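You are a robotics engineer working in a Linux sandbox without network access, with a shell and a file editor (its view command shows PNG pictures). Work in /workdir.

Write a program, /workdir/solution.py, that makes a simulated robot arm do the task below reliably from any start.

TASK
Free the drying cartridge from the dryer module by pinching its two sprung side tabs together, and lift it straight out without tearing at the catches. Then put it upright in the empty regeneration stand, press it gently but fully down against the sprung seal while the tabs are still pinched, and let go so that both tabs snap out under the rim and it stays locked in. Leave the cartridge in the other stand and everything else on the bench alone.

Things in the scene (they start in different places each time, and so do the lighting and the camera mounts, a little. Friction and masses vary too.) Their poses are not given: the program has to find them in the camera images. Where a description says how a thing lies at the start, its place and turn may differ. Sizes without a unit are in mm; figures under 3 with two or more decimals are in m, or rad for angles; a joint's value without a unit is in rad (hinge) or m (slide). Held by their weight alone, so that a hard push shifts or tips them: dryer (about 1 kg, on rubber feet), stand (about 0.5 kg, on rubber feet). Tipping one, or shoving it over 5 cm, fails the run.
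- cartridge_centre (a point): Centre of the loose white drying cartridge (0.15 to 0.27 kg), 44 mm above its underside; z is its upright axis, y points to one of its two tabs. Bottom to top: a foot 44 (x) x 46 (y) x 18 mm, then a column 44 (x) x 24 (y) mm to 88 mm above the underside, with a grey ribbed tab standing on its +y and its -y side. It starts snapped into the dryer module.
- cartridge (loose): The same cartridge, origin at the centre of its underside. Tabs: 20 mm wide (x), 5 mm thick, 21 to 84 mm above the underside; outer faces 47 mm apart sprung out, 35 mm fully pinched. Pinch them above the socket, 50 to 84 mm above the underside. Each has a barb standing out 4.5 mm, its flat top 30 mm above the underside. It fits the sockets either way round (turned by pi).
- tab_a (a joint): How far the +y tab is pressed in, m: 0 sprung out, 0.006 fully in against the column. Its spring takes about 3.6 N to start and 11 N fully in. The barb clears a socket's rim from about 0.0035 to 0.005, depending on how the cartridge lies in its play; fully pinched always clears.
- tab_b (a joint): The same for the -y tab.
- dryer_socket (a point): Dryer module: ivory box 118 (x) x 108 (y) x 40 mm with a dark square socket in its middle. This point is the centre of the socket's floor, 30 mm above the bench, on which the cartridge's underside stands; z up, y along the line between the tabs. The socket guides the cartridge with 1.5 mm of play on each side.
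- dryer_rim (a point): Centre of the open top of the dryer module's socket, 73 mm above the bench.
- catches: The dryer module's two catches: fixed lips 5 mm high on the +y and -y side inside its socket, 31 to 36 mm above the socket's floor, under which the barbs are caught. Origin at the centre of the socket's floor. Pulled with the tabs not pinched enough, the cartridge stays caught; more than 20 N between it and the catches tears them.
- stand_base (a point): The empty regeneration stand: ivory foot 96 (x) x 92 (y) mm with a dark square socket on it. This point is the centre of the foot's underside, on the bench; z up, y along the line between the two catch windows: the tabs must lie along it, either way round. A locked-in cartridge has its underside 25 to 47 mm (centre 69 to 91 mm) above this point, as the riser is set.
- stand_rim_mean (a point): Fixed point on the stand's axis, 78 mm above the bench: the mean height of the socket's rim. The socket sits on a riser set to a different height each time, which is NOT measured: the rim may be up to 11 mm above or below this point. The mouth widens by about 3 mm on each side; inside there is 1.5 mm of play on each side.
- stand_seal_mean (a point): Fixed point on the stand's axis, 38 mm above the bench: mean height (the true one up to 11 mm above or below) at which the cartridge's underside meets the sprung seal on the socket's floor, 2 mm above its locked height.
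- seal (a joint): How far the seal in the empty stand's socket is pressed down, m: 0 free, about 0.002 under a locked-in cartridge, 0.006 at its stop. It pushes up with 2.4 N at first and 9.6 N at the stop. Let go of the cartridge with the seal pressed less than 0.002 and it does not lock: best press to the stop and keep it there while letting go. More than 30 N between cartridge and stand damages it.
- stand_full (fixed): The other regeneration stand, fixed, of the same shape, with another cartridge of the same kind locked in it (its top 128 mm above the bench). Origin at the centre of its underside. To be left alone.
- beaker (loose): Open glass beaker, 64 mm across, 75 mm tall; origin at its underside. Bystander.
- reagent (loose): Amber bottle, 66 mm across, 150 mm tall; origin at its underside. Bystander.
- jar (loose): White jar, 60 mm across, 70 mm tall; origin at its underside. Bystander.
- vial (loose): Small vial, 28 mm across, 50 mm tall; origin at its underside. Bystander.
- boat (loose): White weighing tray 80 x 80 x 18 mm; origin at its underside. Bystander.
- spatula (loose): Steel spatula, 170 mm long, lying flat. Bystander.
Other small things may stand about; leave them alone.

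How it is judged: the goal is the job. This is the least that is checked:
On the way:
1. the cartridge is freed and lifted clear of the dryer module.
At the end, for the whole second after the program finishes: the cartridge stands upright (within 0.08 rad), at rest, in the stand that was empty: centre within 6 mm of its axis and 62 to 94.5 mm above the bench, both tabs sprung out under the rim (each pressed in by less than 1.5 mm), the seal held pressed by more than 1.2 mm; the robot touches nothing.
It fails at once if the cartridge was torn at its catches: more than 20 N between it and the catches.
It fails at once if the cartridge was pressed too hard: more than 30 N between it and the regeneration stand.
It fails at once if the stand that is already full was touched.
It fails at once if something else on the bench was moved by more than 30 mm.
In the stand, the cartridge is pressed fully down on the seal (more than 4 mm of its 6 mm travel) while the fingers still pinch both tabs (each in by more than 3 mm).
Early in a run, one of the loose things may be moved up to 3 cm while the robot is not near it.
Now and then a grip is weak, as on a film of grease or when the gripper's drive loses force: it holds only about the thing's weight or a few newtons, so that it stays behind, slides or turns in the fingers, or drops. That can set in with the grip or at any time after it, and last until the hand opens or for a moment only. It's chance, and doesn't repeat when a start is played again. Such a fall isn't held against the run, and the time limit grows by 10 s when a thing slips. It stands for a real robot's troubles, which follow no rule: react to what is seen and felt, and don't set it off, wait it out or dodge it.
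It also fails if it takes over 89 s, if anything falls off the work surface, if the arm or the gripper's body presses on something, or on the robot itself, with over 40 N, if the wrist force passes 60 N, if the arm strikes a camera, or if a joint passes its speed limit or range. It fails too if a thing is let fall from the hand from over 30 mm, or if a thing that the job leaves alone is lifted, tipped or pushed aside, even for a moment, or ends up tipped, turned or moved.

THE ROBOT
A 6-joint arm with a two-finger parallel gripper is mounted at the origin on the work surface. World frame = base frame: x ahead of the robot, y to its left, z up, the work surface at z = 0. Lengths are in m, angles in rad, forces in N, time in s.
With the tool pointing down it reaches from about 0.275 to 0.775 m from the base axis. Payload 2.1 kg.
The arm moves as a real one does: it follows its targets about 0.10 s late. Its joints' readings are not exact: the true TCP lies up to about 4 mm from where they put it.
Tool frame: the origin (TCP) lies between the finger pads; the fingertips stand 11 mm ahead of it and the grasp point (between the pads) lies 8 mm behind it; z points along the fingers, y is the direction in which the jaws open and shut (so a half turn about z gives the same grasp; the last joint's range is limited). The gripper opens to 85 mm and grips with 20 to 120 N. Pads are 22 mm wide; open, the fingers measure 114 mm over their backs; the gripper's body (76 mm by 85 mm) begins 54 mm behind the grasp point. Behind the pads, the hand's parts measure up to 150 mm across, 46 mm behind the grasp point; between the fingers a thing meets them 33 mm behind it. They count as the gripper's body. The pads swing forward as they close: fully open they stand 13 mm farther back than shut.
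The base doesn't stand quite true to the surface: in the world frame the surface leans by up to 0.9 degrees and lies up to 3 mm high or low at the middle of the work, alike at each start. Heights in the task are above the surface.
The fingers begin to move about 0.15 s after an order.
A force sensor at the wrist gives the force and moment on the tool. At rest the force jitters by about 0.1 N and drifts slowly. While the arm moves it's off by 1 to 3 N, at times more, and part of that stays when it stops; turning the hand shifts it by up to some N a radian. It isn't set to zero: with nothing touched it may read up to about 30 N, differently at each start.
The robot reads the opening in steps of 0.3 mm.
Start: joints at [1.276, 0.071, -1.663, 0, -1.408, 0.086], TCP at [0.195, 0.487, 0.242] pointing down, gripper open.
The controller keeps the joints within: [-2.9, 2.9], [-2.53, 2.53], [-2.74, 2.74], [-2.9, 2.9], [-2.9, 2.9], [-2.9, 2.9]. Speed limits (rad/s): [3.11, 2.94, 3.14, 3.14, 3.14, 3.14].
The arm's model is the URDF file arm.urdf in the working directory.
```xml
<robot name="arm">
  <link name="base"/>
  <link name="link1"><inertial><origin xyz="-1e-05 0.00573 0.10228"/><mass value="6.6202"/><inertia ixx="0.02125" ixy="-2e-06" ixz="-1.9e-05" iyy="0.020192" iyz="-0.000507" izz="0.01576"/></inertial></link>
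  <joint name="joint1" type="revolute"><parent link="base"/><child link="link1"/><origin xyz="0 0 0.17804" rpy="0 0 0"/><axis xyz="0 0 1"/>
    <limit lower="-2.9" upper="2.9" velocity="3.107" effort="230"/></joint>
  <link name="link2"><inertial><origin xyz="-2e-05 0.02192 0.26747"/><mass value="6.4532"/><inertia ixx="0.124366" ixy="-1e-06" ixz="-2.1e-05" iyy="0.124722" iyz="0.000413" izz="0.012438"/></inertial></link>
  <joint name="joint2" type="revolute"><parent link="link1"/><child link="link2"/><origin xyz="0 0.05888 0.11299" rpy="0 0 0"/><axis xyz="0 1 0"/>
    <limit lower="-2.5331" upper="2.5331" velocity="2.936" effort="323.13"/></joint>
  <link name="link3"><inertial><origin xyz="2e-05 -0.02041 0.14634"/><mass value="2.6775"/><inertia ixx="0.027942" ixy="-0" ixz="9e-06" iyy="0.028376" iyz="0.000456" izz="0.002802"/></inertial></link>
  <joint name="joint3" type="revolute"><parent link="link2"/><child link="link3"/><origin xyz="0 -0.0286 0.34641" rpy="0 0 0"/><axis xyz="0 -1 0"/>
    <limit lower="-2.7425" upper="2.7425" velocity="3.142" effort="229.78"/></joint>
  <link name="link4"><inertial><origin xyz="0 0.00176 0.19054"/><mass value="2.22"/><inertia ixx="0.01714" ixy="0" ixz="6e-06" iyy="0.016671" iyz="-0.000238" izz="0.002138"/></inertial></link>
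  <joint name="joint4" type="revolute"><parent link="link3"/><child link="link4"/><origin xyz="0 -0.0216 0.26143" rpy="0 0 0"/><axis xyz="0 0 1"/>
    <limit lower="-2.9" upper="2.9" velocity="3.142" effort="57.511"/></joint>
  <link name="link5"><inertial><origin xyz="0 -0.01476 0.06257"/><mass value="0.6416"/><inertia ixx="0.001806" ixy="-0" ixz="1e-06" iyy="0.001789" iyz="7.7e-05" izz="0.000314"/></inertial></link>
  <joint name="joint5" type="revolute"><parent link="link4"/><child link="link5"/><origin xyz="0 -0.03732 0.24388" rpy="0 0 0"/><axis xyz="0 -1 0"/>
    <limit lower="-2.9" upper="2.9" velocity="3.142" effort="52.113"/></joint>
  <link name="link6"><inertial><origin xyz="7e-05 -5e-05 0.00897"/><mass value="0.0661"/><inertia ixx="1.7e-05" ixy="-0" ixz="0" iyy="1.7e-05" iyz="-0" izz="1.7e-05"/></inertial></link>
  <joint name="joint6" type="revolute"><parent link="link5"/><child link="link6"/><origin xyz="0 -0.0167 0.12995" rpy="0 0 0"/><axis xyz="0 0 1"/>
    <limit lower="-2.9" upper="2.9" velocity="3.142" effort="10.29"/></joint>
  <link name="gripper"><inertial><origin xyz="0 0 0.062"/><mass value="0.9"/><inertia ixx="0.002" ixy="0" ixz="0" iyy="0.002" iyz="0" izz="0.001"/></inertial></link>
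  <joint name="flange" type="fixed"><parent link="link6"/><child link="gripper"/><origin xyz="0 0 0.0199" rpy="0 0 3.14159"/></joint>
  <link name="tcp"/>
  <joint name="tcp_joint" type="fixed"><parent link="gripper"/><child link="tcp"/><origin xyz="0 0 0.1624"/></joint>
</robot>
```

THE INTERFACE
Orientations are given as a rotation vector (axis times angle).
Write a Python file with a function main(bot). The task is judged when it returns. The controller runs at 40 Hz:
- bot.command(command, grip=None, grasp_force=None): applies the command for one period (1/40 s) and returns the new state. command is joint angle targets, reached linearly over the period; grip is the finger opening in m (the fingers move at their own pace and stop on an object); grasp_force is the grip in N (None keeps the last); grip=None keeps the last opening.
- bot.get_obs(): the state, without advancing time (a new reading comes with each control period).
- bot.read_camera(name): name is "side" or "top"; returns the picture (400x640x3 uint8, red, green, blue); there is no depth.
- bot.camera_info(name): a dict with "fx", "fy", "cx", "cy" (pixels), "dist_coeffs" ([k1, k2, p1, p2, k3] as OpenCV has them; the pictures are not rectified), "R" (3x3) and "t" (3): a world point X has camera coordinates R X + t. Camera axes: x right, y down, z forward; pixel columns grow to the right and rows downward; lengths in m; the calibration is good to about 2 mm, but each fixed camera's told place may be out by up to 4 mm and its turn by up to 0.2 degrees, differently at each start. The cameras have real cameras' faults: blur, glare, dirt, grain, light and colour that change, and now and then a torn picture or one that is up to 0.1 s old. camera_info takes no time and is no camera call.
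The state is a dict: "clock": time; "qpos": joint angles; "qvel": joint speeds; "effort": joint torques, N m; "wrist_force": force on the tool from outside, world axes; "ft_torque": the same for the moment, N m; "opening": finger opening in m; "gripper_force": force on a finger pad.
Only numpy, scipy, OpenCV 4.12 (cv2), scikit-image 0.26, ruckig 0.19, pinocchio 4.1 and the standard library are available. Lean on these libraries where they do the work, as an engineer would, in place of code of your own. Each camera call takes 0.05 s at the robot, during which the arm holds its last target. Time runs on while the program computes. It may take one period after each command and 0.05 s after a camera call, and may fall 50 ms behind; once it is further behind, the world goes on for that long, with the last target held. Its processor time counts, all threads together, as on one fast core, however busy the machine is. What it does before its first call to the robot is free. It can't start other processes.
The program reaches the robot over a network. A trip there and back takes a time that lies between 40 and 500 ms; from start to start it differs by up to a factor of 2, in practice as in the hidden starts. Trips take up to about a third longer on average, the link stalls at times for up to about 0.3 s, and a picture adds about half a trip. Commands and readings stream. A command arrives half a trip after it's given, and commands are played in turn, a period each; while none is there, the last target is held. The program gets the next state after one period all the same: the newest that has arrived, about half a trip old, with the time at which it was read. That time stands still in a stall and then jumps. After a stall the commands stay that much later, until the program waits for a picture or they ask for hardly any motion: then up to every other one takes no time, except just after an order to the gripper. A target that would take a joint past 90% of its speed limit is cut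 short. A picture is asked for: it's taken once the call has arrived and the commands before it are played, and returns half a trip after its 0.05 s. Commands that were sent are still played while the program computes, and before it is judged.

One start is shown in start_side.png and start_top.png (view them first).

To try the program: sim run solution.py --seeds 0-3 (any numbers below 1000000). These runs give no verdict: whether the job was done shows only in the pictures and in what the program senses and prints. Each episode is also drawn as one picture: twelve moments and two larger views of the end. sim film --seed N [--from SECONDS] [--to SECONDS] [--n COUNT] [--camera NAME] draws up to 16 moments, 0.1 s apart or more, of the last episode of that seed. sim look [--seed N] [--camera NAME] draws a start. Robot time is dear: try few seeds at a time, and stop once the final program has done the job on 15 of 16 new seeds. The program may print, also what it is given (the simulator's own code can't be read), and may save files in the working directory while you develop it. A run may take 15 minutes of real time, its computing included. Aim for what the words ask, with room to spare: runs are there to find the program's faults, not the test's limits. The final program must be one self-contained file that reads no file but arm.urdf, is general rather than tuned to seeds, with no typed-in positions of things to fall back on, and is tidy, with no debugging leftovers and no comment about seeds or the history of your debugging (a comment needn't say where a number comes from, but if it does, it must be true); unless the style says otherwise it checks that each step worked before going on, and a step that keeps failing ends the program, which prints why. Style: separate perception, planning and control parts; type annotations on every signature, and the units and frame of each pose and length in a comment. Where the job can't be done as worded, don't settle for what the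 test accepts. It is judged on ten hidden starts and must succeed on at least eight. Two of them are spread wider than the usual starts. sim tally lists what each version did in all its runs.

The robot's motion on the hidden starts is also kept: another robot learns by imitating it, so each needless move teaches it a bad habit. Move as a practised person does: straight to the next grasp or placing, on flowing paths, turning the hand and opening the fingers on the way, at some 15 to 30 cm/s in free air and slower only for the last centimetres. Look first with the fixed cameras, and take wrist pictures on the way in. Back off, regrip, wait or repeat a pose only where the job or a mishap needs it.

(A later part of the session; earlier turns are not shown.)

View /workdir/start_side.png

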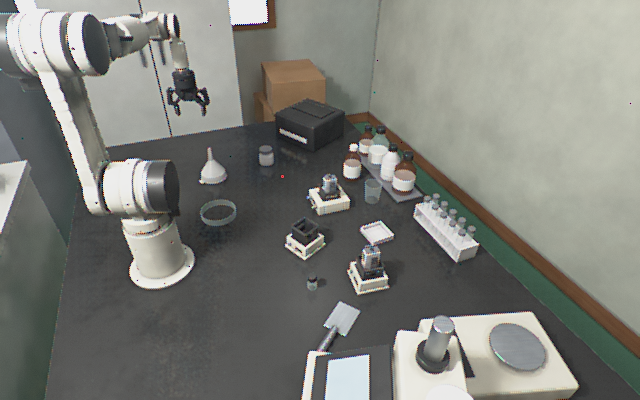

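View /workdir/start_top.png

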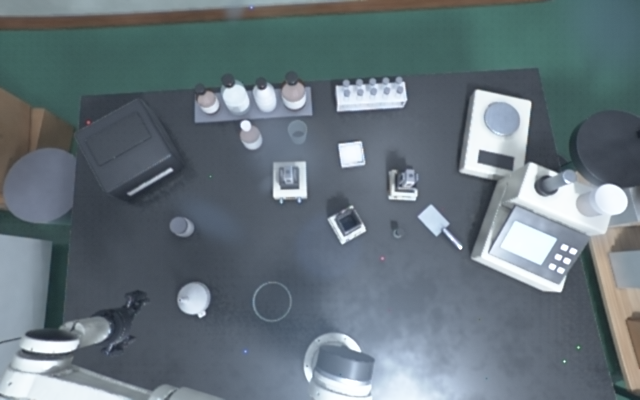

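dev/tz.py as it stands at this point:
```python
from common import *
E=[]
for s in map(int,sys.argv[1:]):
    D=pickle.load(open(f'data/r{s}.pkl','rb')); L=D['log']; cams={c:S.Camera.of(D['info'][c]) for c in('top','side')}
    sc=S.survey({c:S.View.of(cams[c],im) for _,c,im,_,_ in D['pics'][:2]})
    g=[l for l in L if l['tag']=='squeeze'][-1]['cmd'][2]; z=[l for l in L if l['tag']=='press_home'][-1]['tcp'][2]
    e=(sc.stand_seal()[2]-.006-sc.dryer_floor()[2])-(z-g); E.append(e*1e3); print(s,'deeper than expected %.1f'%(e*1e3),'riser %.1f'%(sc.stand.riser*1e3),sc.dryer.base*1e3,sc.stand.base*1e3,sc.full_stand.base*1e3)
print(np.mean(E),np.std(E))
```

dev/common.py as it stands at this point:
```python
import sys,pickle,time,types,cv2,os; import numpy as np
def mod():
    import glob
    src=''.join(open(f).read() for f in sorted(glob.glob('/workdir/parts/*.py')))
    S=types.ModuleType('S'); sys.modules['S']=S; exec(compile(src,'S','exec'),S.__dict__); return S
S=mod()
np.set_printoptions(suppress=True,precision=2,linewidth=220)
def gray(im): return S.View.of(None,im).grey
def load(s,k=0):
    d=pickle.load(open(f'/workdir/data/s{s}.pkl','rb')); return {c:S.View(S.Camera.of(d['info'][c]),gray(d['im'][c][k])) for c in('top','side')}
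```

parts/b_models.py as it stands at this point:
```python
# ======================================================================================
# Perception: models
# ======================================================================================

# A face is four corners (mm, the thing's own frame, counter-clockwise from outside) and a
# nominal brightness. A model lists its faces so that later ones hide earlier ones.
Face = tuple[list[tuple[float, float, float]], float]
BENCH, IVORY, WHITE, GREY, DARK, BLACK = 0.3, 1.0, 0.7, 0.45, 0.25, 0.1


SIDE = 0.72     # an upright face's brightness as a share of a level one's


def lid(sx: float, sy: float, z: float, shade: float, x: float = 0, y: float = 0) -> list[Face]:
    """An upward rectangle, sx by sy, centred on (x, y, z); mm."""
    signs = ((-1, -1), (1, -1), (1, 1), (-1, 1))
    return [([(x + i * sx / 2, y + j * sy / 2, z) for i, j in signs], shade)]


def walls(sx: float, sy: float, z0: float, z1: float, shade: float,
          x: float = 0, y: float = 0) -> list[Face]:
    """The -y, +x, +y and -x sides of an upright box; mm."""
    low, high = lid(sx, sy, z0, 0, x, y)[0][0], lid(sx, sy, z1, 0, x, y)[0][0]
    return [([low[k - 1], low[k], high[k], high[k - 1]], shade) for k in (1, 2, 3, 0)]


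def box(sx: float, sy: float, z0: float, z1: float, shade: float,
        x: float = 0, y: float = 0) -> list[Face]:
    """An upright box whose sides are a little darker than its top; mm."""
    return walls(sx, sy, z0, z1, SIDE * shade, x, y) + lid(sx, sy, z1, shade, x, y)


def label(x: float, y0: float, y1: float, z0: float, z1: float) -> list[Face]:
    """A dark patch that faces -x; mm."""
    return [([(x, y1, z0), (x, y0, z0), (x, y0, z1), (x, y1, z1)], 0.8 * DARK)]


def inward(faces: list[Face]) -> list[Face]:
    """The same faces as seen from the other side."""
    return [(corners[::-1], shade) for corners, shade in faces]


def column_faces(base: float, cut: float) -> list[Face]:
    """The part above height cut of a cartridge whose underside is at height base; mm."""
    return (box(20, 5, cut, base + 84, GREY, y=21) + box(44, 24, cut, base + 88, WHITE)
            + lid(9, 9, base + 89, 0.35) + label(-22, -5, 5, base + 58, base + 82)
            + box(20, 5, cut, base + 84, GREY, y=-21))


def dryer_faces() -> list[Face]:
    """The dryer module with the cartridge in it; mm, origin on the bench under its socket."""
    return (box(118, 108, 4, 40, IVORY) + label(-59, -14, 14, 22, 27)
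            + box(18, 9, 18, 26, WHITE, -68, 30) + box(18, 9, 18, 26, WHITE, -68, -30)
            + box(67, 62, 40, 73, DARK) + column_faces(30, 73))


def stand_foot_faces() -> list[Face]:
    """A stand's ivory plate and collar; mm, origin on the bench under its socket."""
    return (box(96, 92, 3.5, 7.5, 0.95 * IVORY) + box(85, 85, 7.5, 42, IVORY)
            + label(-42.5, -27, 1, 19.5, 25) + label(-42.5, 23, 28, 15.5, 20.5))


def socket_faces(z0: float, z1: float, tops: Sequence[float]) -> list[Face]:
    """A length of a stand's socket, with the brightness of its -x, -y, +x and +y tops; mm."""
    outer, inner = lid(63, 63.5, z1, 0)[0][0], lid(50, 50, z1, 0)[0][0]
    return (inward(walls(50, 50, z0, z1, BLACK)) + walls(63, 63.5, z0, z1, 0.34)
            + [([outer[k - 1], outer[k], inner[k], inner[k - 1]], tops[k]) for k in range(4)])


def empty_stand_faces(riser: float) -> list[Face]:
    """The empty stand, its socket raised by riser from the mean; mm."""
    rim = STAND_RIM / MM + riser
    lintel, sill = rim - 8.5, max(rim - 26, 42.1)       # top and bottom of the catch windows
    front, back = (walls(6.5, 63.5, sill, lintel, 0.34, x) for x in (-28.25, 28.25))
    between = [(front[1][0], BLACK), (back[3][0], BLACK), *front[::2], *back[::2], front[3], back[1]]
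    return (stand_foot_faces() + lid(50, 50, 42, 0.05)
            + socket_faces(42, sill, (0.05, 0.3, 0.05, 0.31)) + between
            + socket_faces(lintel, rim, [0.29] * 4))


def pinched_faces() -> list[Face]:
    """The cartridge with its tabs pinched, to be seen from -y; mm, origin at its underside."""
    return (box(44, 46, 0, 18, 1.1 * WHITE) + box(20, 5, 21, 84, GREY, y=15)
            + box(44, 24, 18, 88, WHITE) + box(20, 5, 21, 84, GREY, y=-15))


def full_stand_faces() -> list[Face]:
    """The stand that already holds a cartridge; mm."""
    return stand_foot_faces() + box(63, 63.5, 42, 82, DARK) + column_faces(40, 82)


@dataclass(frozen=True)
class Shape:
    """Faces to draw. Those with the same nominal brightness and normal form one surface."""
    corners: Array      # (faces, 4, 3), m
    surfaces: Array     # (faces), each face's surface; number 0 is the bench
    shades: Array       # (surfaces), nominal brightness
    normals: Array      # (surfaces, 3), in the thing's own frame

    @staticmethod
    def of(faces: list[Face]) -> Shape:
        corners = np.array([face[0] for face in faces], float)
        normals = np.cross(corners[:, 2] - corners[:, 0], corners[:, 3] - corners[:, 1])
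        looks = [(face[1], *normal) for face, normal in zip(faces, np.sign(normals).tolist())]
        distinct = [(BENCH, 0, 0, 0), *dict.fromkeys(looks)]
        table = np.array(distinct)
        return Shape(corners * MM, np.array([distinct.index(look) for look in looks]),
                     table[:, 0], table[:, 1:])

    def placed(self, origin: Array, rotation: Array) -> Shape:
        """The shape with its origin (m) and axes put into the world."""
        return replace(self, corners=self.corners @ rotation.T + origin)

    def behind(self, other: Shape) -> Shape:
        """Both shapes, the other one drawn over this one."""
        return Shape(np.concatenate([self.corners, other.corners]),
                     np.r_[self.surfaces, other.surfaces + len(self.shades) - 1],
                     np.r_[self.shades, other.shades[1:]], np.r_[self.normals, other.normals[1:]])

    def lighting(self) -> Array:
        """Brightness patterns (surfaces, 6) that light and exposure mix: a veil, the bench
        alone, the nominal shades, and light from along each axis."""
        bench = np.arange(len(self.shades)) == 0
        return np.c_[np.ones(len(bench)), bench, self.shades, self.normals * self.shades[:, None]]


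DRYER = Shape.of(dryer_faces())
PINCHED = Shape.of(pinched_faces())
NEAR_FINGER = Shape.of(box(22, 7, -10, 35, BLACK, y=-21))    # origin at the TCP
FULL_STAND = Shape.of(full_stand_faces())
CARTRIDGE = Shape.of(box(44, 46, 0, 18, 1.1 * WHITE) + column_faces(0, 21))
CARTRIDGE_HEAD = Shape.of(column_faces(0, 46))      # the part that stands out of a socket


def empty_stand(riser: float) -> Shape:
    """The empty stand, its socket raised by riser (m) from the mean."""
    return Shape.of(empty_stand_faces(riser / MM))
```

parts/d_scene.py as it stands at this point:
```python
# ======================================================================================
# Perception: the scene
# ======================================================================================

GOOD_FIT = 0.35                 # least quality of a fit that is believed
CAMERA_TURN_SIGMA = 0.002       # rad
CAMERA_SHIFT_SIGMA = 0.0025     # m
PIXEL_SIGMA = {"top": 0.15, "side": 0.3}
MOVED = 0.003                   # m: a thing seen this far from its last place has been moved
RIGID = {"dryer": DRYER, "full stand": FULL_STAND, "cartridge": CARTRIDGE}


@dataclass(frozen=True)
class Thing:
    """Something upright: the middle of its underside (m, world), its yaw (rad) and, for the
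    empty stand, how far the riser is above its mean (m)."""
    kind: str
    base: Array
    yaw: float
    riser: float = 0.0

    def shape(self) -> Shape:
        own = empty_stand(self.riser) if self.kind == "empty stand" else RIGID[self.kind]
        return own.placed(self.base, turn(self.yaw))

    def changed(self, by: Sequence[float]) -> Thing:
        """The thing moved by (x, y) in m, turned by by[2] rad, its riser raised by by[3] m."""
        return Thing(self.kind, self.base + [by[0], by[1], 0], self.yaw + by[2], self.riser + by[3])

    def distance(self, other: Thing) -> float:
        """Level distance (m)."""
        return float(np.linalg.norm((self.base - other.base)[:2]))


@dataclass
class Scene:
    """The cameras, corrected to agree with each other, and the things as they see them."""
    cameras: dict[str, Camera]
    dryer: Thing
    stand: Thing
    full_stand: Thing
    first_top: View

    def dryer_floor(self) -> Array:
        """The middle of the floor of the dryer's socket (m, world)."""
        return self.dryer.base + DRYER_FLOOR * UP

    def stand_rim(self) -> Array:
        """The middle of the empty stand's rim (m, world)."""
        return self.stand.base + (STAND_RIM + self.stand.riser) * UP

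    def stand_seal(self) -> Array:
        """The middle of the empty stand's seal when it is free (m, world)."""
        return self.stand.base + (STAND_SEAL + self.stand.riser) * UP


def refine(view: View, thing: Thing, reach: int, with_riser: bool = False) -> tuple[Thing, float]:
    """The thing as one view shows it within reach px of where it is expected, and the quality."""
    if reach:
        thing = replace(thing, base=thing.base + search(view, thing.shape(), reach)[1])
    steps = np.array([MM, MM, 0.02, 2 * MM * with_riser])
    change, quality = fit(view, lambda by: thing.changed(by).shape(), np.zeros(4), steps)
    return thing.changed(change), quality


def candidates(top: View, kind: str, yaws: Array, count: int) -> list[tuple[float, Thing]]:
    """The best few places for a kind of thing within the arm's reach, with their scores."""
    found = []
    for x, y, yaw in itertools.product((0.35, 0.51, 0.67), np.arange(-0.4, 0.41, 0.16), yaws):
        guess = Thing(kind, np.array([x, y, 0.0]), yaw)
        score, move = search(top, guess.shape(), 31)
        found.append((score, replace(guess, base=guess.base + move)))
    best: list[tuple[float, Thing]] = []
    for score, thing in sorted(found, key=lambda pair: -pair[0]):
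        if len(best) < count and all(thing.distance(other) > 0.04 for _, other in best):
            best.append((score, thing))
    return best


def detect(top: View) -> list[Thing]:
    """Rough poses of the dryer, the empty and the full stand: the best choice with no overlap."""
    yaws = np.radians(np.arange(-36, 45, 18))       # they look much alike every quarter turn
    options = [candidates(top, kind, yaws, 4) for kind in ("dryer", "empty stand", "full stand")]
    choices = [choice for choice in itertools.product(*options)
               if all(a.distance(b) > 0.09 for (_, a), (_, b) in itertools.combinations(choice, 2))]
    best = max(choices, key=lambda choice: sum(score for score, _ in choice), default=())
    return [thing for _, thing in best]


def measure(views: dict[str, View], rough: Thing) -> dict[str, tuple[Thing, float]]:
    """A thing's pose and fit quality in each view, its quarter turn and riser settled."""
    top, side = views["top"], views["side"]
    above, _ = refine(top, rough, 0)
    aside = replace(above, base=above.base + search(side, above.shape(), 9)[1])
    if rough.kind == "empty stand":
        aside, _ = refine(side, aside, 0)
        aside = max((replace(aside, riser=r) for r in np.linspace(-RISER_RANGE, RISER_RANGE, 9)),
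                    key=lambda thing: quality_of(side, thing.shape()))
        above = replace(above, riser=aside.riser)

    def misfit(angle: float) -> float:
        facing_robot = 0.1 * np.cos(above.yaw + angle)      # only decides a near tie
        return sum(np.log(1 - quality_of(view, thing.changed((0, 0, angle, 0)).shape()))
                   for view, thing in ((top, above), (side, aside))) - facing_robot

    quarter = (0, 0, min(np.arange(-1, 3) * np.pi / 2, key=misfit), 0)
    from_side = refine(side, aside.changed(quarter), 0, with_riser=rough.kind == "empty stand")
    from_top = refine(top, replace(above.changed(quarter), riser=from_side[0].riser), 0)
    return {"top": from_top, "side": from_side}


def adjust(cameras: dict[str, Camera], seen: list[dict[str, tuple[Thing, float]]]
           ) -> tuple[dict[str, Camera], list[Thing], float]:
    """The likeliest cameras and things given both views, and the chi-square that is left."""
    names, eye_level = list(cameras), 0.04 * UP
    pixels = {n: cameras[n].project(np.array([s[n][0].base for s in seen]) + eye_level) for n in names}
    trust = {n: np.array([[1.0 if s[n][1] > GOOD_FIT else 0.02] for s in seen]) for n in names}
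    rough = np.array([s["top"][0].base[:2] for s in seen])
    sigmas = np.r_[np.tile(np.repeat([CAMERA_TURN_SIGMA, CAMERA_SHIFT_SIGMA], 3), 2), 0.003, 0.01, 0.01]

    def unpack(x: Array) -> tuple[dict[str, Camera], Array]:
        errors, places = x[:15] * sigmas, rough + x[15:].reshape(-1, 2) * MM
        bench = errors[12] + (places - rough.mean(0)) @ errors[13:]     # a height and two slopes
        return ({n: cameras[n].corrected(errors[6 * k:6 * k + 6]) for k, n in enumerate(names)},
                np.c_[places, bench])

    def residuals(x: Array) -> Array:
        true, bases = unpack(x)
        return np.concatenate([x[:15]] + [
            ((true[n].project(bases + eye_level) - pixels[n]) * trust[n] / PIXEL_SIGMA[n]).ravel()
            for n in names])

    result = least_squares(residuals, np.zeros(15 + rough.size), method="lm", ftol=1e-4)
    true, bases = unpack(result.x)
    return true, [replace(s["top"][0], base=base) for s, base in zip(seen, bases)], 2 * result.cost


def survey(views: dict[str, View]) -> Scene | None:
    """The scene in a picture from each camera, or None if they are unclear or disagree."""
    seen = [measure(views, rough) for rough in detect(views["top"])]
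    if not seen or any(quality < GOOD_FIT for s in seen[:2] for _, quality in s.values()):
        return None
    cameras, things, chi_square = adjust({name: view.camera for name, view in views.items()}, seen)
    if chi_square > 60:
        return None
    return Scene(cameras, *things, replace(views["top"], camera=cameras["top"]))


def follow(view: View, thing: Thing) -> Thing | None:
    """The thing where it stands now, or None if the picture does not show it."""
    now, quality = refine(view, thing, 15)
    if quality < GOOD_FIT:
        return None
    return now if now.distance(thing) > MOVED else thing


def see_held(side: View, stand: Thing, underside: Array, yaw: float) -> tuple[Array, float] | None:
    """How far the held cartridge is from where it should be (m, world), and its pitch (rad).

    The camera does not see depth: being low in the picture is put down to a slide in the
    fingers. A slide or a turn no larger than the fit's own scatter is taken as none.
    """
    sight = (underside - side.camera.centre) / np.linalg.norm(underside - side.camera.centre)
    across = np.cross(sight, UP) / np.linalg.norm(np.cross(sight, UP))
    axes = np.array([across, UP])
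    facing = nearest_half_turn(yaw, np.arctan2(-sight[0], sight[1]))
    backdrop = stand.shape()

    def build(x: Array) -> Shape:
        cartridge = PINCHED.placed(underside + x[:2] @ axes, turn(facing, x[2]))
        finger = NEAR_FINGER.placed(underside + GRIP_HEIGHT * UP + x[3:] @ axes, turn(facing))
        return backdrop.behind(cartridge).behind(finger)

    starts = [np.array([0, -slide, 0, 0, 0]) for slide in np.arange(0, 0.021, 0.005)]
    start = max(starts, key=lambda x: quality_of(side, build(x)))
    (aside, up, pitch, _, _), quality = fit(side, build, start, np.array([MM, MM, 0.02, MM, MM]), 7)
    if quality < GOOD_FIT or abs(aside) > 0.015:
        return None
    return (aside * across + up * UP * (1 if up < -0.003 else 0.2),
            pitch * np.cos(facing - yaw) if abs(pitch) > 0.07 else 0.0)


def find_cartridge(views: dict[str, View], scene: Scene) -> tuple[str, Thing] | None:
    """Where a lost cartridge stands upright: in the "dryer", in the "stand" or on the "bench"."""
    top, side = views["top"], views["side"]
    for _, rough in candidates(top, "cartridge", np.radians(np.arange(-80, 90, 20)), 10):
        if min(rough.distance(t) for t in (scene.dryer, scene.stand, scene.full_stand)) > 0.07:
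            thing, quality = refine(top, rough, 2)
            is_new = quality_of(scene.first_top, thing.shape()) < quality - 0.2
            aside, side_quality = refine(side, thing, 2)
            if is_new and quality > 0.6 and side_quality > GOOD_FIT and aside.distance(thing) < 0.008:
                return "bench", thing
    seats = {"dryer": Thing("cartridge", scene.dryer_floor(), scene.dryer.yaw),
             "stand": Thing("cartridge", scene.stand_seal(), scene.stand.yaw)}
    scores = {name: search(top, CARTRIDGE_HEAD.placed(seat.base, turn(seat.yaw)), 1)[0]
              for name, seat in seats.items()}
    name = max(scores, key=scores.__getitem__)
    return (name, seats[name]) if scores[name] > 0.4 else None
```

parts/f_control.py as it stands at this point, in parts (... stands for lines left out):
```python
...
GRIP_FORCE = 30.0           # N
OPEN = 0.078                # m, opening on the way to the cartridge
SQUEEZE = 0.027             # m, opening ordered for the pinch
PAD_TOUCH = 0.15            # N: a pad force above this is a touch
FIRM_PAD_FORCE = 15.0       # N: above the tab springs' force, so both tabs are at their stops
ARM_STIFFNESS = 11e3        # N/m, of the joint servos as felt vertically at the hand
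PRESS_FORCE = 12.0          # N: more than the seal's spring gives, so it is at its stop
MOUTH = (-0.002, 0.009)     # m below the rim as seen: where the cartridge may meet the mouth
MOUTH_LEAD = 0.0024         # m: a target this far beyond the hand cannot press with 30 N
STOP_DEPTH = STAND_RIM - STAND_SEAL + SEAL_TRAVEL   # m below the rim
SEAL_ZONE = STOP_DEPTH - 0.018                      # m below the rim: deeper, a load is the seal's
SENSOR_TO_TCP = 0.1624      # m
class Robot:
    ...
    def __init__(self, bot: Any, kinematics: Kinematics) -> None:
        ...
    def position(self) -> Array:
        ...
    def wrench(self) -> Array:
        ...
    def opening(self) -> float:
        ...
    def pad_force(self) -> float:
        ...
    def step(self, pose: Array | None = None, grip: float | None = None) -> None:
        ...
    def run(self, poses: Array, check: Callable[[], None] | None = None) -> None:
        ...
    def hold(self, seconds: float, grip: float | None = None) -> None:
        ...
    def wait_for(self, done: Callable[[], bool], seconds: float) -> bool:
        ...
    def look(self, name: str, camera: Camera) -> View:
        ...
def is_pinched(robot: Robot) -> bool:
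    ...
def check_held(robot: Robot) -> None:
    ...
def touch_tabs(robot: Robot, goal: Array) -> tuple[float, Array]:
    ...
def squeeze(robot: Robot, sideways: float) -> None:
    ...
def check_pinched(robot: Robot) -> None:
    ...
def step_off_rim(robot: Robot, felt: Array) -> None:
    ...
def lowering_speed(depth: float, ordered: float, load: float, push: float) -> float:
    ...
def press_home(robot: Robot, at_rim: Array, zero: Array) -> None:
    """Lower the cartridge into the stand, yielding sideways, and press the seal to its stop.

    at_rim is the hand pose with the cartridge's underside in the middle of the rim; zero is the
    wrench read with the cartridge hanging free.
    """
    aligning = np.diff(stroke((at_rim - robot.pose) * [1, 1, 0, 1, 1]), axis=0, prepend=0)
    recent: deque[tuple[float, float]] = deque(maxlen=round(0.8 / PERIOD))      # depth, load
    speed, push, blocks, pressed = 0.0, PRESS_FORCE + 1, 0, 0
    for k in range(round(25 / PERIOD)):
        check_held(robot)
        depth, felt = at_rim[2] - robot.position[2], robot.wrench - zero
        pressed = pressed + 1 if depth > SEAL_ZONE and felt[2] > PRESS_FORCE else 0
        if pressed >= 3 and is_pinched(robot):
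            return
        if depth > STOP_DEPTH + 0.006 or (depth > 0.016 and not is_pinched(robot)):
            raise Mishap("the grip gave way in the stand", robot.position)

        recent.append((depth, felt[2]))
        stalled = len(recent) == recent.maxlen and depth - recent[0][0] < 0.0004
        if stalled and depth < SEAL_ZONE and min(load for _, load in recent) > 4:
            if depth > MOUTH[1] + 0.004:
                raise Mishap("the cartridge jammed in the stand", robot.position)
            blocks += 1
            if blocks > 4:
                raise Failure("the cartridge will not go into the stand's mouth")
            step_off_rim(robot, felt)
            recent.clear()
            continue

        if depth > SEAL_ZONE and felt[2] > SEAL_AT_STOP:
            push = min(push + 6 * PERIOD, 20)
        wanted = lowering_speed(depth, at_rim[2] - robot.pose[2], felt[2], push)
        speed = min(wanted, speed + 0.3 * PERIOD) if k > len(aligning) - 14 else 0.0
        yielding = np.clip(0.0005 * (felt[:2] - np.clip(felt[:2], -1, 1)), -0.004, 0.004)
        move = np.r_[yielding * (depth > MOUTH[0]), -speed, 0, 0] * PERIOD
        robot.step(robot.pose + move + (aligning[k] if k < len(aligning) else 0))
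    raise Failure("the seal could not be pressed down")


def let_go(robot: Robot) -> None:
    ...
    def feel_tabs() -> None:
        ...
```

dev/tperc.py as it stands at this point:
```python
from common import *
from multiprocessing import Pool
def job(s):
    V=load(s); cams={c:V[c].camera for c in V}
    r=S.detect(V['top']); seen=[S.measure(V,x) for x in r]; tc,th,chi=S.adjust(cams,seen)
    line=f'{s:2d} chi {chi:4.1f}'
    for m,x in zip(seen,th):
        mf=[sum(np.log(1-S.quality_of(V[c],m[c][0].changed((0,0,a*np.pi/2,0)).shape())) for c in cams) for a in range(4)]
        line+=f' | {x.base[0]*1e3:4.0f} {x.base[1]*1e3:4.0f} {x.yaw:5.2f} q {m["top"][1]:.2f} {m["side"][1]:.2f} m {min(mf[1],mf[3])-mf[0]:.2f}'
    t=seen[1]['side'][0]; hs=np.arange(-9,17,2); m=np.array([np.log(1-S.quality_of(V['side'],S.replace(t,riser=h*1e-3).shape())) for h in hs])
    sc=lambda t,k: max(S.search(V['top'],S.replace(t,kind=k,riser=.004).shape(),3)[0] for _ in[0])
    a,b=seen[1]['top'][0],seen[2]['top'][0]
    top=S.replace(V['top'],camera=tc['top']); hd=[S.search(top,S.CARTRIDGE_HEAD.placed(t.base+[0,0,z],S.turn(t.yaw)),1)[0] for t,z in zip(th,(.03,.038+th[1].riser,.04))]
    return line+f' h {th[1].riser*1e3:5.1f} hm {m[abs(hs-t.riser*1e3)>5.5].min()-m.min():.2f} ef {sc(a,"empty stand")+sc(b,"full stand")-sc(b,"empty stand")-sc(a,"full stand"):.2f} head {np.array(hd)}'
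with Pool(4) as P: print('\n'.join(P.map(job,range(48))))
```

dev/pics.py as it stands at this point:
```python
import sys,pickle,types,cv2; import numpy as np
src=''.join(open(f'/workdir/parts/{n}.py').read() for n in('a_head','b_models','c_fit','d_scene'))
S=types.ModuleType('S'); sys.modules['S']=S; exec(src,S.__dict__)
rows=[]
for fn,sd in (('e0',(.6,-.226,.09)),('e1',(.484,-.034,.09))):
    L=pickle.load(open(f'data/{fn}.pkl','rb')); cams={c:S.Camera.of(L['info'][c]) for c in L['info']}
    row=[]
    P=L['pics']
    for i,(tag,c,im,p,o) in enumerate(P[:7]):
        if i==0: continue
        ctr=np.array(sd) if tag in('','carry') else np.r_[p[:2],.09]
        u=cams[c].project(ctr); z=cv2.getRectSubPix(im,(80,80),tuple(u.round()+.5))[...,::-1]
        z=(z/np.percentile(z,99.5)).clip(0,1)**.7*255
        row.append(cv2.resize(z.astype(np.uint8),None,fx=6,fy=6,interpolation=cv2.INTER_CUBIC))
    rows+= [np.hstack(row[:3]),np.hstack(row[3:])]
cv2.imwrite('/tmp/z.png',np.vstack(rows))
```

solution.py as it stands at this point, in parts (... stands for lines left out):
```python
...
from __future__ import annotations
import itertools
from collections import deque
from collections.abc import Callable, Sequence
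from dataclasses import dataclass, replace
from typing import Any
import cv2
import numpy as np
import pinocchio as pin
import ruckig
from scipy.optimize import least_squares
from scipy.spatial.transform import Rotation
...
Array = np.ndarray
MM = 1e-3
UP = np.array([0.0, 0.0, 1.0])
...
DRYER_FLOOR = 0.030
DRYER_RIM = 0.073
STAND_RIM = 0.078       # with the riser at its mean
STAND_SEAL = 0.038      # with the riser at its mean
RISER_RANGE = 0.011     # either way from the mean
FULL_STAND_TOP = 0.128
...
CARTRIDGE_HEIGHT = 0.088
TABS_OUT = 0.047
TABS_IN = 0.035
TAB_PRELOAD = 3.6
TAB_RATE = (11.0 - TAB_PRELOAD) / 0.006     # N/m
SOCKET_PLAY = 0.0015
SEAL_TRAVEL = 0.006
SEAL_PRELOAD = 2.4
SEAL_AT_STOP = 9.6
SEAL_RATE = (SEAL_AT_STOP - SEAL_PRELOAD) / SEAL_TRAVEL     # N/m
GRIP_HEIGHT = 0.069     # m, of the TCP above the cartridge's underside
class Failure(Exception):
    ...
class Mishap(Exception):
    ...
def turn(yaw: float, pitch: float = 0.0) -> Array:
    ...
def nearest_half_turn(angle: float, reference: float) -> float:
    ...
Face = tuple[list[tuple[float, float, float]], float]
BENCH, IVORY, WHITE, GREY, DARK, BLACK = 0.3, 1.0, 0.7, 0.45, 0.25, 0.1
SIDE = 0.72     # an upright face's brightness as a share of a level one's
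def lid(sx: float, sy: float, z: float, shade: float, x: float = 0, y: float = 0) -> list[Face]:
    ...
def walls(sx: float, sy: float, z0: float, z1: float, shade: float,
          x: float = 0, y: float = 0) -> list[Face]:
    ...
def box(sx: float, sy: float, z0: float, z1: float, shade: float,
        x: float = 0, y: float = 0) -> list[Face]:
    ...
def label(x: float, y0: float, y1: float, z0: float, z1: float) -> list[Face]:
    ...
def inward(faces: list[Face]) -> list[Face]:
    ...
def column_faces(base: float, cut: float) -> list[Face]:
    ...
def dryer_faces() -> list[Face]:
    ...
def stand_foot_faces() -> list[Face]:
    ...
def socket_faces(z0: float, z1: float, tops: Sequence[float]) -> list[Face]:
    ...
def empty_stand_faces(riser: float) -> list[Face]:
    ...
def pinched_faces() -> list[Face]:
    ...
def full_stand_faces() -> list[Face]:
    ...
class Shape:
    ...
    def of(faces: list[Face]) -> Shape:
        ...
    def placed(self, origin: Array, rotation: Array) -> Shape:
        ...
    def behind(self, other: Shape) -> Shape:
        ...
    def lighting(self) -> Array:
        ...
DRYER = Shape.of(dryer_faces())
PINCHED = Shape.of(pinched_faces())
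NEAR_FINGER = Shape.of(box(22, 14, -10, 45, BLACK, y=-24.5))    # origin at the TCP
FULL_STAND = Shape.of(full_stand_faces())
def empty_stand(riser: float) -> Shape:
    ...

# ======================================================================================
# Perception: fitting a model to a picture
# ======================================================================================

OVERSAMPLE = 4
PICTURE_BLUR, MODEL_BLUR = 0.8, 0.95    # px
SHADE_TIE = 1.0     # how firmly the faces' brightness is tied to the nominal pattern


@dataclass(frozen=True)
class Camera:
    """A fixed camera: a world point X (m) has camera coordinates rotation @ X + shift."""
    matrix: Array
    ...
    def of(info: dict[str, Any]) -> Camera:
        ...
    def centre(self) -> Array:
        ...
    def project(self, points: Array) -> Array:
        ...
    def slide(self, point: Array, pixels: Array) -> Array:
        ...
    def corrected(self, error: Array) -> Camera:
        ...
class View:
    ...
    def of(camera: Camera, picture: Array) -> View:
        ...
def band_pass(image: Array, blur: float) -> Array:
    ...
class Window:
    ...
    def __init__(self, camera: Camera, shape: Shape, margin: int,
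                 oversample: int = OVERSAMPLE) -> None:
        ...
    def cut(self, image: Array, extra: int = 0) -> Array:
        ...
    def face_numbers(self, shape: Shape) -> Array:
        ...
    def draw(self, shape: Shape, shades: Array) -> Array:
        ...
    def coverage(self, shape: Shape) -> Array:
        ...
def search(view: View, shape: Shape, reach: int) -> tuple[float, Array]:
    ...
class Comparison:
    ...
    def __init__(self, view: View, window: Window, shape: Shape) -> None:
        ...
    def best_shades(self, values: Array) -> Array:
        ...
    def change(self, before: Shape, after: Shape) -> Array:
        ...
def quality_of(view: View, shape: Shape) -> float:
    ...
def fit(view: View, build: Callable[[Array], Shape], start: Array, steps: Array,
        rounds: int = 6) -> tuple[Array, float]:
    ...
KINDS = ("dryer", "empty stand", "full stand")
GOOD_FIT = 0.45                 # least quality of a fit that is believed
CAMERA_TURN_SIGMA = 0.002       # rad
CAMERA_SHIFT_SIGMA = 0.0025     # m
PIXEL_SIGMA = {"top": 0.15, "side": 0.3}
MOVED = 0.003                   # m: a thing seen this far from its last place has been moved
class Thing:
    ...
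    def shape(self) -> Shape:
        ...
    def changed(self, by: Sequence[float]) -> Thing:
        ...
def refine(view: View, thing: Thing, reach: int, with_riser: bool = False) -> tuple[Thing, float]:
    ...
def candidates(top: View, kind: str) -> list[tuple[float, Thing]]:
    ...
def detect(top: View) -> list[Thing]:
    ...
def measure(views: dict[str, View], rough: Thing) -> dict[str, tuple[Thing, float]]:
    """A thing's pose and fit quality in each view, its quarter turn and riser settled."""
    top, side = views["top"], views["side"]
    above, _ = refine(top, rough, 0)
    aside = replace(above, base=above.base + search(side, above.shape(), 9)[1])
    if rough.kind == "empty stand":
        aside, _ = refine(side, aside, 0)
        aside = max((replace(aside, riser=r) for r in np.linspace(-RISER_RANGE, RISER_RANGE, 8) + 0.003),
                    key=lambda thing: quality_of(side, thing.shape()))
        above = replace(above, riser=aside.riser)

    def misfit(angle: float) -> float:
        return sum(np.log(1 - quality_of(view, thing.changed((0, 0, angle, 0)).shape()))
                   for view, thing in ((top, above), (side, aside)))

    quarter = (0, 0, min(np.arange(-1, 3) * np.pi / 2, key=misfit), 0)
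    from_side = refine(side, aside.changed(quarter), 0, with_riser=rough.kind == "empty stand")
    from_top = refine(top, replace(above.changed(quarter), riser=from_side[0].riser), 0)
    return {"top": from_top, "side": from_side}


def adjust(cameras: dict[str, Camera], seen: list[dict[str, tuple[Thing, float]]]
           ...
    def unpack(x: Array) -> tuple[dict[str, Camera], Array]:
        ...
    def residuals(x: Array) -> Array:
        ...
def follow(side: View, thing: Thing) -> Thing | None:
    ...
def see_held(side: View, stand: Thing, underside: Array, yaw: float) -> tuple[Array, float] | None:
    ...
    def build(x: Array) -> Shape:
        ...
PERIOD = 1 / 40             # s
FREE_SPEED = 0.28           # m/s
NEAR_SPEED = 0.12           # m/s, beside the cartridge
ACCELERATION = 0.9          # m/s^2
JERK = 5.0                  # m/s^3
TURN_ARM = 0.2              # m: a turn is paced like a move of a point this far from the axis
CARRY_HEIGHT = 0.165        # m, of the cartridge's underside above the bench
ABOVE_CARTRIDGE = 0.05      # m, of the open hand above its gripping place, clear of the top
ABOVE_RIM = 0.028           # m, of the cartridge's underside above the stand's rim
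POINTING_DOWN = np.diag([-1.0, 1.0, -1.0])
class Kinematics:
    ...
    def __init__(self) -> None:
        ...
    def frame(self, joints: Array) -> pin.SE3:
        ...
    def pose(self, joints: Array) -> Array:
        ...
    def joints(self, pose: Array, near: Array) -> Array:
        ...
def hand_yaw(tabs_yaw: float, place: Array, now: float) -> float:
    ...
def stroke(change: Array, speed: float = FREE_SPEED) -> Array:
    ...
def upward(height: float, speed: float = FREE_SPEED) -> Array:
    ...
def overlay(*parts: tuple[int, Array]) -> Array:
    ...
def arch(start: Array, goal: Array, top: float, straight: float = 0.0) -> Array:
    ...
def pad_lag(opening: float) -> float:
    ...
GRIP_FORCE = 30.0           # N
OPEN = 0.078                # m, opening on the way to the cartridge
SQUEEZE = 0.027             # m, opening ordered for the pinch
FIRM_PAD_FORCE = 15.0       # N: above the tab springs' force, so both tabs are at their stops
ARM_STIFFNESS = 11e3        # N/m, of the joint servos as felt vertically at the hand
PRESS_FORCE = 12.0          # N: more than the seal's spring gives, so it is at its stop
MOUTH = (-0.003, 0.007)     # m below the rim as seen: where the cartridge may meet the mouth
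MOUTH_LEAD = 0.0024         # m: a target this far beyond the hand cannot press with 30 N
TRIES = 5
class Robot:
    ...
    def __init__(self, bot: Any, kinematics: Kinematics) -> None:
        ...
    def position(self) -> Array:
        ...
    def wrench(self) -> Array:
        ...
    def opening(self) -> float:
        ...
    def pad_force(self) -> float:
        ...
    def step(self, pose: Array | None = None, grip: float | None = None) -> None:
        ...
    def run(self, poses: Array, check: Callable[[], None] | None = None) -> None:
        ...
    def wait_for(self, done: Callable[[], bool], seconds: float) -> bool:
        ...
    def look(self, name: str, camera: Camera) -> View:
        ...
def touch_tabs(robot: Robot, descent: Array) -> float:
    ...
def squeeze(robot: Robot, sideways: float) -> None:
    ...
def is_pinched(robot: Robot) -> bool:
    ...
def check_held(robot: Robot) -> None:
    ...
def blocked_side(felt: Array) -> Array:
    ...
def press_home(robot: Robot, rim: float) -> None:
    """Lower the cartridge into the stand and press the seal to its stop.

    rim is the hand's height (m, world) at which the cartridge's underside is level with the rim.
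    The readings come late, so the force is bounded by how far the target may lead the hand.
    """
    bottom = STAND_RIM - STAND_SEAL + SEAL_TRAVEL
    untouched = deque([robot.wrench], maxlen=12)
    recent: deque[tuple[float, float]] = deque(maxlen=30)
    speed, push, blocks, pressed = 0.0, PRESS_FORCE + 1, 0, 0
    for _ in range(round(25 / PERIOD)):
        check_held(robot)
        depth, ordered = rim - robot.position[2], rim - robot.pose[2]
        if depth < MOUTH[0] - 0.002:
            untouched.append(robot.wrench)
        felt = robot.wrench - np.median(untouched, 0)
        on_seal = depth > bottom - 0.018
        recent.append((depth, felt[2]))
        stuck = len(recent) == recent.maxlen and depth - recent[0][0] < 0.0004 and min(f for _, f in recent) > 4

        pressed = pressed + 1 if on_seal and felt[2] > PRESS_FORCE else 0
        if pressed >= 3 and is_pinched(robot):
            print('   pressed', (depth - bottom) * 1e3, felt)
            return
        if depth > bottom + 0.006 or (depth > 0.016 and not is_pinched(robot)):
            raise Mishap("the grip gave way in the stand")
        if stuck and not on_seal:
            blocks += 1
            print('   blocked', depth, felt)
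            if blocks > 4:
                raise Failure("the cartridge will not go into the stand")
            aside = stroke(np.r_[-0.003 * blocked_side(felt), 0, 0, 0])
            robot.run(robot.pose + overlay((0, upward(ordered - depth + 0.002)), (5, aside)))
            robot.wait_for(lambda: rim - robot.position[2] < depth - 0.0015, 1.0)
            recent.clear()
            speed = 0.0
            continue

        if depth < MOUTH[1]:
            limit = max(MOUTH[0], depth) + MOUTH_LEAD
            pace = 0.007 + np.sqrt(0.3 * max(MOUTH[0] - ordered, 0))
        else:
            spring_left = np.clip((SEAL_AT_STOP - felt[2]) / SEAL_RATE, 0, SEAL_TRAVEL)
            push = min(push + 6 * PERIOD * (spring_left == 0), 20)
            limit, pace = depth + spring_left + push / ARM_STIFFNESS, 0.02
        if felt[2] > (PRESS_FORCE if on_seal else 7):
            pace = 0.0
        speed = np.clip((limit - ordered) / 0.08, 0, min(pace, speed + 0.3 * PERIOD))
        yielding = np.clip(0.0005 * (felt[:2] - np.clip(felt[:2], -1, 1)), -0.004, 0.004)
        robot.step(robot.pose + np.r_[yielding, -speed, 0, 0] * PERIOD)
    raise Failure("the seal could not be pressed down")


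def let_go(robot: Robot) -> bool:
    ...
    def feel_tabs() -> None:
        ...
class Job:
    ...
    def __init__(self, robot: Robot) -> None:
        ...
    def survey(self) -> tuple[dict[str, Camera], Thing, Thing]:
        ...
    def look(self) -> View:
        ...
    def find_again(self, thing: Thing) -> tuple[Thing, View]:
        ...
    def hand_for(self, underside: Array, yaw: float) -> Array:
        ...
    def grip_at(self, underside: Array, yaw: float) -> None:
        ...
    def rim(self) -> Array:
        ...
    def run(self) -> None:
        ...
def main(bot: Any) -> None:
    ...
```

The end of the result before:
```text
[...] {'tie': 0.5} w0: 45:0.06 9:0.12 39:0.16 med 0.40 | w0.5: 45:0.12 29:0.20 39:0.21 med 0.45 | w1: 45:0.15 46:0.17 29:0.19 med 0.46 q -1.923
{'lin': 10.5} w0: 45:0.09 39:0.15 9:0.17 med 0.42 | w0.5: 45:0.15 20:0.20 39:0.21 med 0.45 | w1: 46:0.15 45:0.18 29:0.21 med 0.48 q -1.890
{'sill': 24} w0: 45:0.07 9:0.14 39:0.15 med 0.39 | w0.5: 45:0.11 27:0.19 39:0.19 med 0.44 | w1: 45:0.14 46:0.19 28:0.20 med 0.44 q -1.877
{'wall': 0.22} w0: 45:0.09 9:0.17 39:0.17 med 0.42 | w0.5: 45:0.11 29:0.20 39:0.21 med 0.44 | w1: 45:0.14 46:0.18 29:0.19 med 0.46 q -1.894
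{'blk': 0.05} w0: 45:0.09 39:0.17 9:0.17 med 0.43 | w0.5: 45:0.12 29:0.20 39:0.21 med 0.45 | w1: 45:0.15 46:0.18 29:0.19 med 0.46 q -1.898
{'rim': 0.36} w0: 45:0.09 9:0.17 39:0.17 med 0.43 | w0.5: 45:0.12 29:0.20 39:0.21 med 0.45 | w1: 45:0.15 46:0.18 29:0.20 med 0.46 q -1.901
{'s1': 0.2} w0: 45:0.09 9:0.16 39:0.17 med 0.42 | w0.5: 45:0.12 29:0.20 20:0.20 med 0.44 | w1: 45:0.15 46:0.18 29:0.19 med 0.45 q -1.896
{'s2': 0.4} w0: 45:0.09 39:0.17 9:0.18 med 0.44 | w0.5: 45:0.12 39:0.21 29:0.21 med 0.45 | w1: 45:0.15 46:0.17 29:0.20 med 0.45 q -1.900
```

```bash
cd /workdir; python3 - <<'E'
def sub(f,a,b,n=1):
    s=open(f).read(); assert a in s,(f,a); open(f,'w').write(s.replace(a,b,n))
def between(f,a,b,new):
    s=open(f).read(); i=s.index(a); j=s.index(b,i) if b else len(s); open(f,'w').write(s[:i]+new+s[j:])
A,B,C,D,E,F,G=['parts/'+n+'.py' for n in('a_head','b_models','c_fit','d_scene','e_plan','f_control','g_job')]
sub(B,"    return (stand_foot_faces() + lid(50, 50, 42, 0.05)","    behind_window = lid(50, 11, 42, 0.8, y=37)          # this part of the collar may be in shadow\n    return (stand_foot_faces() + behind_window + lid(50, 50, 42, 0.05)")
sub(B,"CARTRIDGE_HEAD = Shape.of(column_faces(0, 46))      # the part that stands out of a socket\n","")
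sub(C,"SHADE_TIE = 1.0 ","SHADE_TIE = 1.5")
between(D,'''    if rough.kind == "empty stand":''','''    from_side =''','''
    def misfit(angle: float, riser: float) -> float:
        facing_robot = 0.1 * np.cos(above.yaw + angle)      # only decides a near tie
        return sum(np.log(1 - quality_of(view, thing.changed((0, 0, angle, riser)).shape()))
                   for view, thing in ((top, above), (side, aside))) - facing_robot

    risers = np.linspace(-RISER_RANGE, RISER_RANGE, 9) if rough.kind == "empty stand" else [0.0]
    best = (0, 0, *min(itertools.product(np.arange(-1, 3) * np.pi / 2, risers), key=lambda p: misfit(*p)))
''')
sub(D,"    aside = replace(above, base=above.base + search(side, above.shape(), 9)[1])\n","    aside = replace(refine(side, above, 9)[0], yaw=above.yaw)\n")
sub(D,"aside.changed(quarter)","aside.changed(best)"); sub(D,"above.changed(quarter)","above.changed(best)")
between(D,'''    seats = {"dryer"''',None,'''    if is_filled(top, scene.stand_rim()):
        return "stand", Thing("cartridge", scene.stand_seal(), scene.stand.yaw)
    if is_filled(top, scene.dryer.base + DRYER_RIM * UP):
        return "dryer", Thing("cartridge", scene.dryer_floor(), scene.dryer.yaw)
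    return None


''')
sub(D,"def find_cartridge",'''def is_filled(top: View, rim: Array) -> bool:
    """Whether the socket with its rim's middle at a place (m, world) is not a dark hole."""
    around = cv2.getRectSubPix(top.grey, (31, 31), top.camera.project(rim).tolist())
    dark, bright = np.percentile(around, (2, 98))
    return (np.mean(around[12:19, 12:19]) - dark) / (bright - dark)


def find_cartridge''')
sub(F,'''        if depth > STOP_DEPTH + 0.006 or (depth > 0.016 and not is_pinched(robot)):
''','''        if felt[2] < 2:
            unloaded = depth
        sliding = depth - unloaded > 2 * SEAL_TRAVEL or depth > STOP_DEPTH + 2 * RISER_RANGE
        if depth > 0.016 and (sliding or not is_pinched(robot)):
''')
sub(F,"    speed, push, blocks, pressed = 0.0, PRESS_FORCE + 1, 0, 0\n","    unloaded = at_rim[2] - robot.position[2]        # the last depth with nothing felt, m\n    speed, push, blocks, pressed = 0.0, PRESS_FORCE + 1, 0, 0\n")
E
python3 - <<'E'
import re
s=open('/workdir/dev/tperc.py').read()
s=re.sub(r"hd=\[.*\]\n","hd=[S.is_filled(top,t.base+[0,0,z]) for t,z in zip(th,(.073,.078+th[1].riser,.082))]\n",s).replace("np.arange(-9,17,2)","np.arange(-11,12,2)")
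open('/workdir/dev/tperc.py','w').write(s)
E
export OMP_NUM_THREADS=1 OPENBLAS_NUM_THREADS=1; python3 dev/tperc.py | cut -c1-12,48-88,127-; python3 dev/tz.py $(seq 0 12) | tail -1
cat > /tmp/n.py <<'E'
import sys; sys.path.insert(0,'dev')
from common import *
for fn in('e0','e1'):
    D=pickle.load(open(f'data/{fn}.pkl','rb')); cams={c:S.Camera.of(D['info'][c]) for c in('top','side')}
    sc=S.survey({c:S.View.of(cams[c],im) for _,c,im,_,_ in D['pics'][:2]})
    print(S.is_filled(S.View.of(sc.cameras['top'],D['pics'][6][2]),sc.dryer.base+[0,0,.073]))
E
python3 /tmp/n.py
```

```text
 0 chi  1.3 4 |  600 -225 -0.60 q 0.94 0.83 m 1.00 |  0.8 hm 0.28 ef 0.25 head [0.55 0.09 0.6 ]
 1 chi  6.6 9 |  485  -34  0.05 q 0.93 0.84 m 1.03 | -2.0 hm 0.46 ef 0.34 head [0.57 0.06 0.85]
 2 chi  1.6 7 |  522 -356 -0.41 q 0.89 0.84 m 1.10 |  5.3 hm 0.69 ef 0.31 head [0.58 0.05 0.68]
 3 chi  2.1 1 |  561 -273  0.03 q 0.86 0.75 m 0.86 |  4.3 hm 0.46 ef 0.35 head [0.72 0.05 0.69]
 4 chi  2.0 7 |  468 -100 -0.04 q 0.85 0.88 m 0.55 |  9.5 hm 0.33 ef 0.34 head [0.6  0.15 0.69]
 5 chi  2.8 5 |  586 -309 -0.32 q 0.94 0.84 m 1.48 |  0.9 hm 0.64 ef 0.30 head [0.69 0.03 0.79]
 6 chi  0.9 4 |  497 -181  0.41 q 0.85 0.85 m 0.83 | -6.4 hm 0.53 ef 0.31 head [0.55 0.16 0.58]
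 7 chi  0.6 5 |  506  -65 -0.27 q 0.87 0.80 m 0.79 |  6.8 hm 0.43 ef 0.28 head [0.55 0.09 0.67]
 8 chi  1.9 2 |  558 -291 -0.30 q 0.89 0.93 m 1.24 |  3.2 hm 0.42 ef 0.33 head [0.7  0.03 0.65]
 9 chi  7.3 1 |  602 -179 -0.53 q 0.90 0.85 m 0.62 |  4.6 hm 0.20 ef 0.28 head [0.95 0.15 0.93]
10 chi  2.6 6 |  444   -1 -0.19 q 0.91 0.85 m 0.62 |  6.7 hm 0.20 ef 0.30 head [0.65 0.07 0.81]
11 chi  2.4 0 |  494  -12  0.01 q 0.88 0.92 m 0.97 |  0.5 hm 0.41 ef 0.26 head [0.91 0.12 0.92]
12 chi  4.4 3 |  526   12  0.04 q 0.90 0.90 m 0.75 |  9.7 hm 0.43 ef 0.31 head [0.7  0.1  0.69]
13 chi  1.8 7 |  563  -17  0.38 q 0.88 0.81 m 0.80 | -7.9 hm 0.80 ef 0.30 head [0.5  0.11 0.7 ]
14 chi  4.3 4 |  411 -160 -0.52 q 0.84 0.89 m 0.32 |  3.6 hm 0.53 ef 0.31 head [0.73 0.02 0.58]
15 chi  1.6 8 |  466  -83  0.41 q 0.88 0.89 m 0.99 | -5.6 hm 0.42 ef 0.31 head [0.68 0.1  0.59]
16 chi  2.2 5 |  457   15  0.23 q 0.91 0.93 m 1.54 | -6.1 hm 0.72 ef 0.29 head [0.74 0.06 0.7 ]
17 chi  3.9 5 |  454  -68  0.13 q 0.95 0.80 m 0.96 |  3.0 hm 0.43 ef 0.31 head [0.67 0.07 0.7 ]
18 chi  0.8 0 |  409 -155  0.28 q 0.84 0.86 m 0.85 |  5.3 hm 0.39 ef 0.37 head [0.84 0.18 0.96]
19 chi  0.9 9 |  524  -48 -0.06 q 0.92 0.90 m 0.69 | -0.5 hm 0.40 ef 0.25 head [0.62 0.2  0.65]
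20 chi  1.5 8 |  527 -313 -0.27 q 0.86 0.90 m 0.63 | -8.6 hm 0.26 ef 0.33 head [0.6  0.08 0.57]
21 chi  5.9 7 |  577 -186  0.20 q 0.83 0.68 m 0.41 | -5.2 hm 0.28 ef 0.33 head [0.61 0.06 0.66]
22 chi  1.2 8 |  412 -117 -0.54 q 0.91 0.87 m 0.82 | -8.6 hm 0.70 ef 0.30 head [0.71 0.07 0.74]
23 chi  3.1 1 |  558  -99 -0.18 q 0.82 0.80 m 0.19 |  4.0 hm 0.35 ef 0.36 head [0.64 0.07 0.63]
24 chi  8.3 5 |  575 -391 -0.10 q 0.92 0.85 m 1.07 | -3.1 hm 0.34 ef 0.30 head [0.62 0.05 0.69]
25 chi  2.4 0 |  592 -345  0.51 q 0.66 0.83 m 0.36 |  8.7 hm 0.29 ef 0.30 head [0.67 0.05 0.63]
26 chi  3.3 5 |  523  -92 -0.19 q 0.87 0.88 m 0.73 |  6.9 hm 0.47 ef 0.29 head [0.55 0.13 0.75]
27 chi  2.5 6 |  503   65 -0.38 q 0.86 0.88 m 0.65 | -4.7 hm 0.20 ef 0.35 head [0.68 0.04 0.69]
28 chi  3.1 8 |  435 -116  0.38 q 0.87 0.76 m 0.17 |  1.5 hm 0.21 ef 0.28 head [0.58 0.07 0.53]
29 chi  2.1 9 |  465  -85  0.14 q 0.90 0.71 m 0.62 | -1.8 hm 0.24 ef 0.33 head [0.65 0.05 0.71]
30 chi  1.3 1 |  599 -357  0.18 q 0.80 0.91 m 0.89 |  5.5 hm 0.26 ef 0.35 head [0.68 0.05 0.67]
31 chi  5.4 5 |  448  -51  0.57 q 0.89 0.89 m 1.06 | -4.3 hm 0.55 ef 0.27 head [0.76 0.11 0.74]
32 chi  1.1 0 |  538 -240  0.06 q 0.94 0.84 m 1.39 | -6.6 hm 0.70 ef 0.27 head [0.47 0.05 0.62]
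33 chi  2.0 6 |  502  -14 -0.54 q 0.81 0.90 m 0.93 | 11.2 hm 0.49 ef 0.29 head [0.61 0.23 0.76]
34 chi  1.4 2 |  563 -323  0.22 q 0.72 0.78 m 0.57 | -5.8 hm 0.35 ef 0.36 head [0.73 0.13 0.64]
35 chi  4.0 3 |  579 -363 -0.40 q 0.85 0.90 m 0.83 |  2.2 hm 0.47 ef 0.28 head [0.63 0.09 0.69]
36 chi  1.7 0 |  450  -39 -0.11 q 0.87 0.80 m 0.17 | -0.8 hm 0.35 ef 0.31 head [0.68 0.03 0.62]
37 chi  2.6 4 |  542 -362  0.24 q 0.92 0.85 m 1.25 |  5.4 hm 0.37 ef 0.34 head [0.79 0.06 0.82]
38 chi  1.6 4 |  425 -168 -0.50 q 0.85 0.88 m 0.57 | -2.0 hm 0.29 ef 0.28 head [0.68 0.05 0.57]
39 chi  3.7 9 |  475 -376  0.20 q 0.61 0.67 m 0.11 | 12.3 hm 0.16 ef 0.35 head [0.64 0.07 0.63]
40 chi  5.6 8 |  611 -271 -0.47 q 0.94 0.83 m 1.09 |  7.5 hm 0.51 ef 0.29 head [0.64 0.06 0.71]
41 chi  3.3 0 |  448   24  0.44 q 0.86 0.86 m 0.96 | -7.8 hm 0.73 ef 0.28 head [0.58 0.06 0.61]
42 chi  0.8 8 |  650 -187  0.52 q 0.79 0.70 m 0.48 | -7.3 hm 0.24 ef 0.30 head [0.59 0.03 0.58]
43 chi  5.2 8 |  535 -303  0.48 q 0.93 0.84 m 1.04 | 10.8 hm 0.28 ef 0.27 head [0.8  0.05 0.67]
44 chi  2.5 7 |  633 -195 -0.09 q 0.91 0.78 m 1.09 |  9.3 hm 0.53 ef 0.30 head [0.66 0.02 0.64]
45 chi  3.8 8 |  443   36  0.41 q 0.85 0.69 m 0.39 |  8.0 hm 0.10 ef 0.34 head [0.81 0.15 0.85]
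46 chi  0.6 7 |  594 -300 -0.01 q 0.87 0.90 m 1.22 | -7.6 hm 0.45 ef 0.34 head [0.53 0.03 0.59]
47 chi  3.2 5 |  498  -72  0.35 q 0.86 0.78 m 0.63 |  5.9 hm 0.58 ef 0.29 head [0.54 0.02 0.65]
-1.0860322336124306 1.4125856692624816
0.06297806438049963
0.09488264254099224
```

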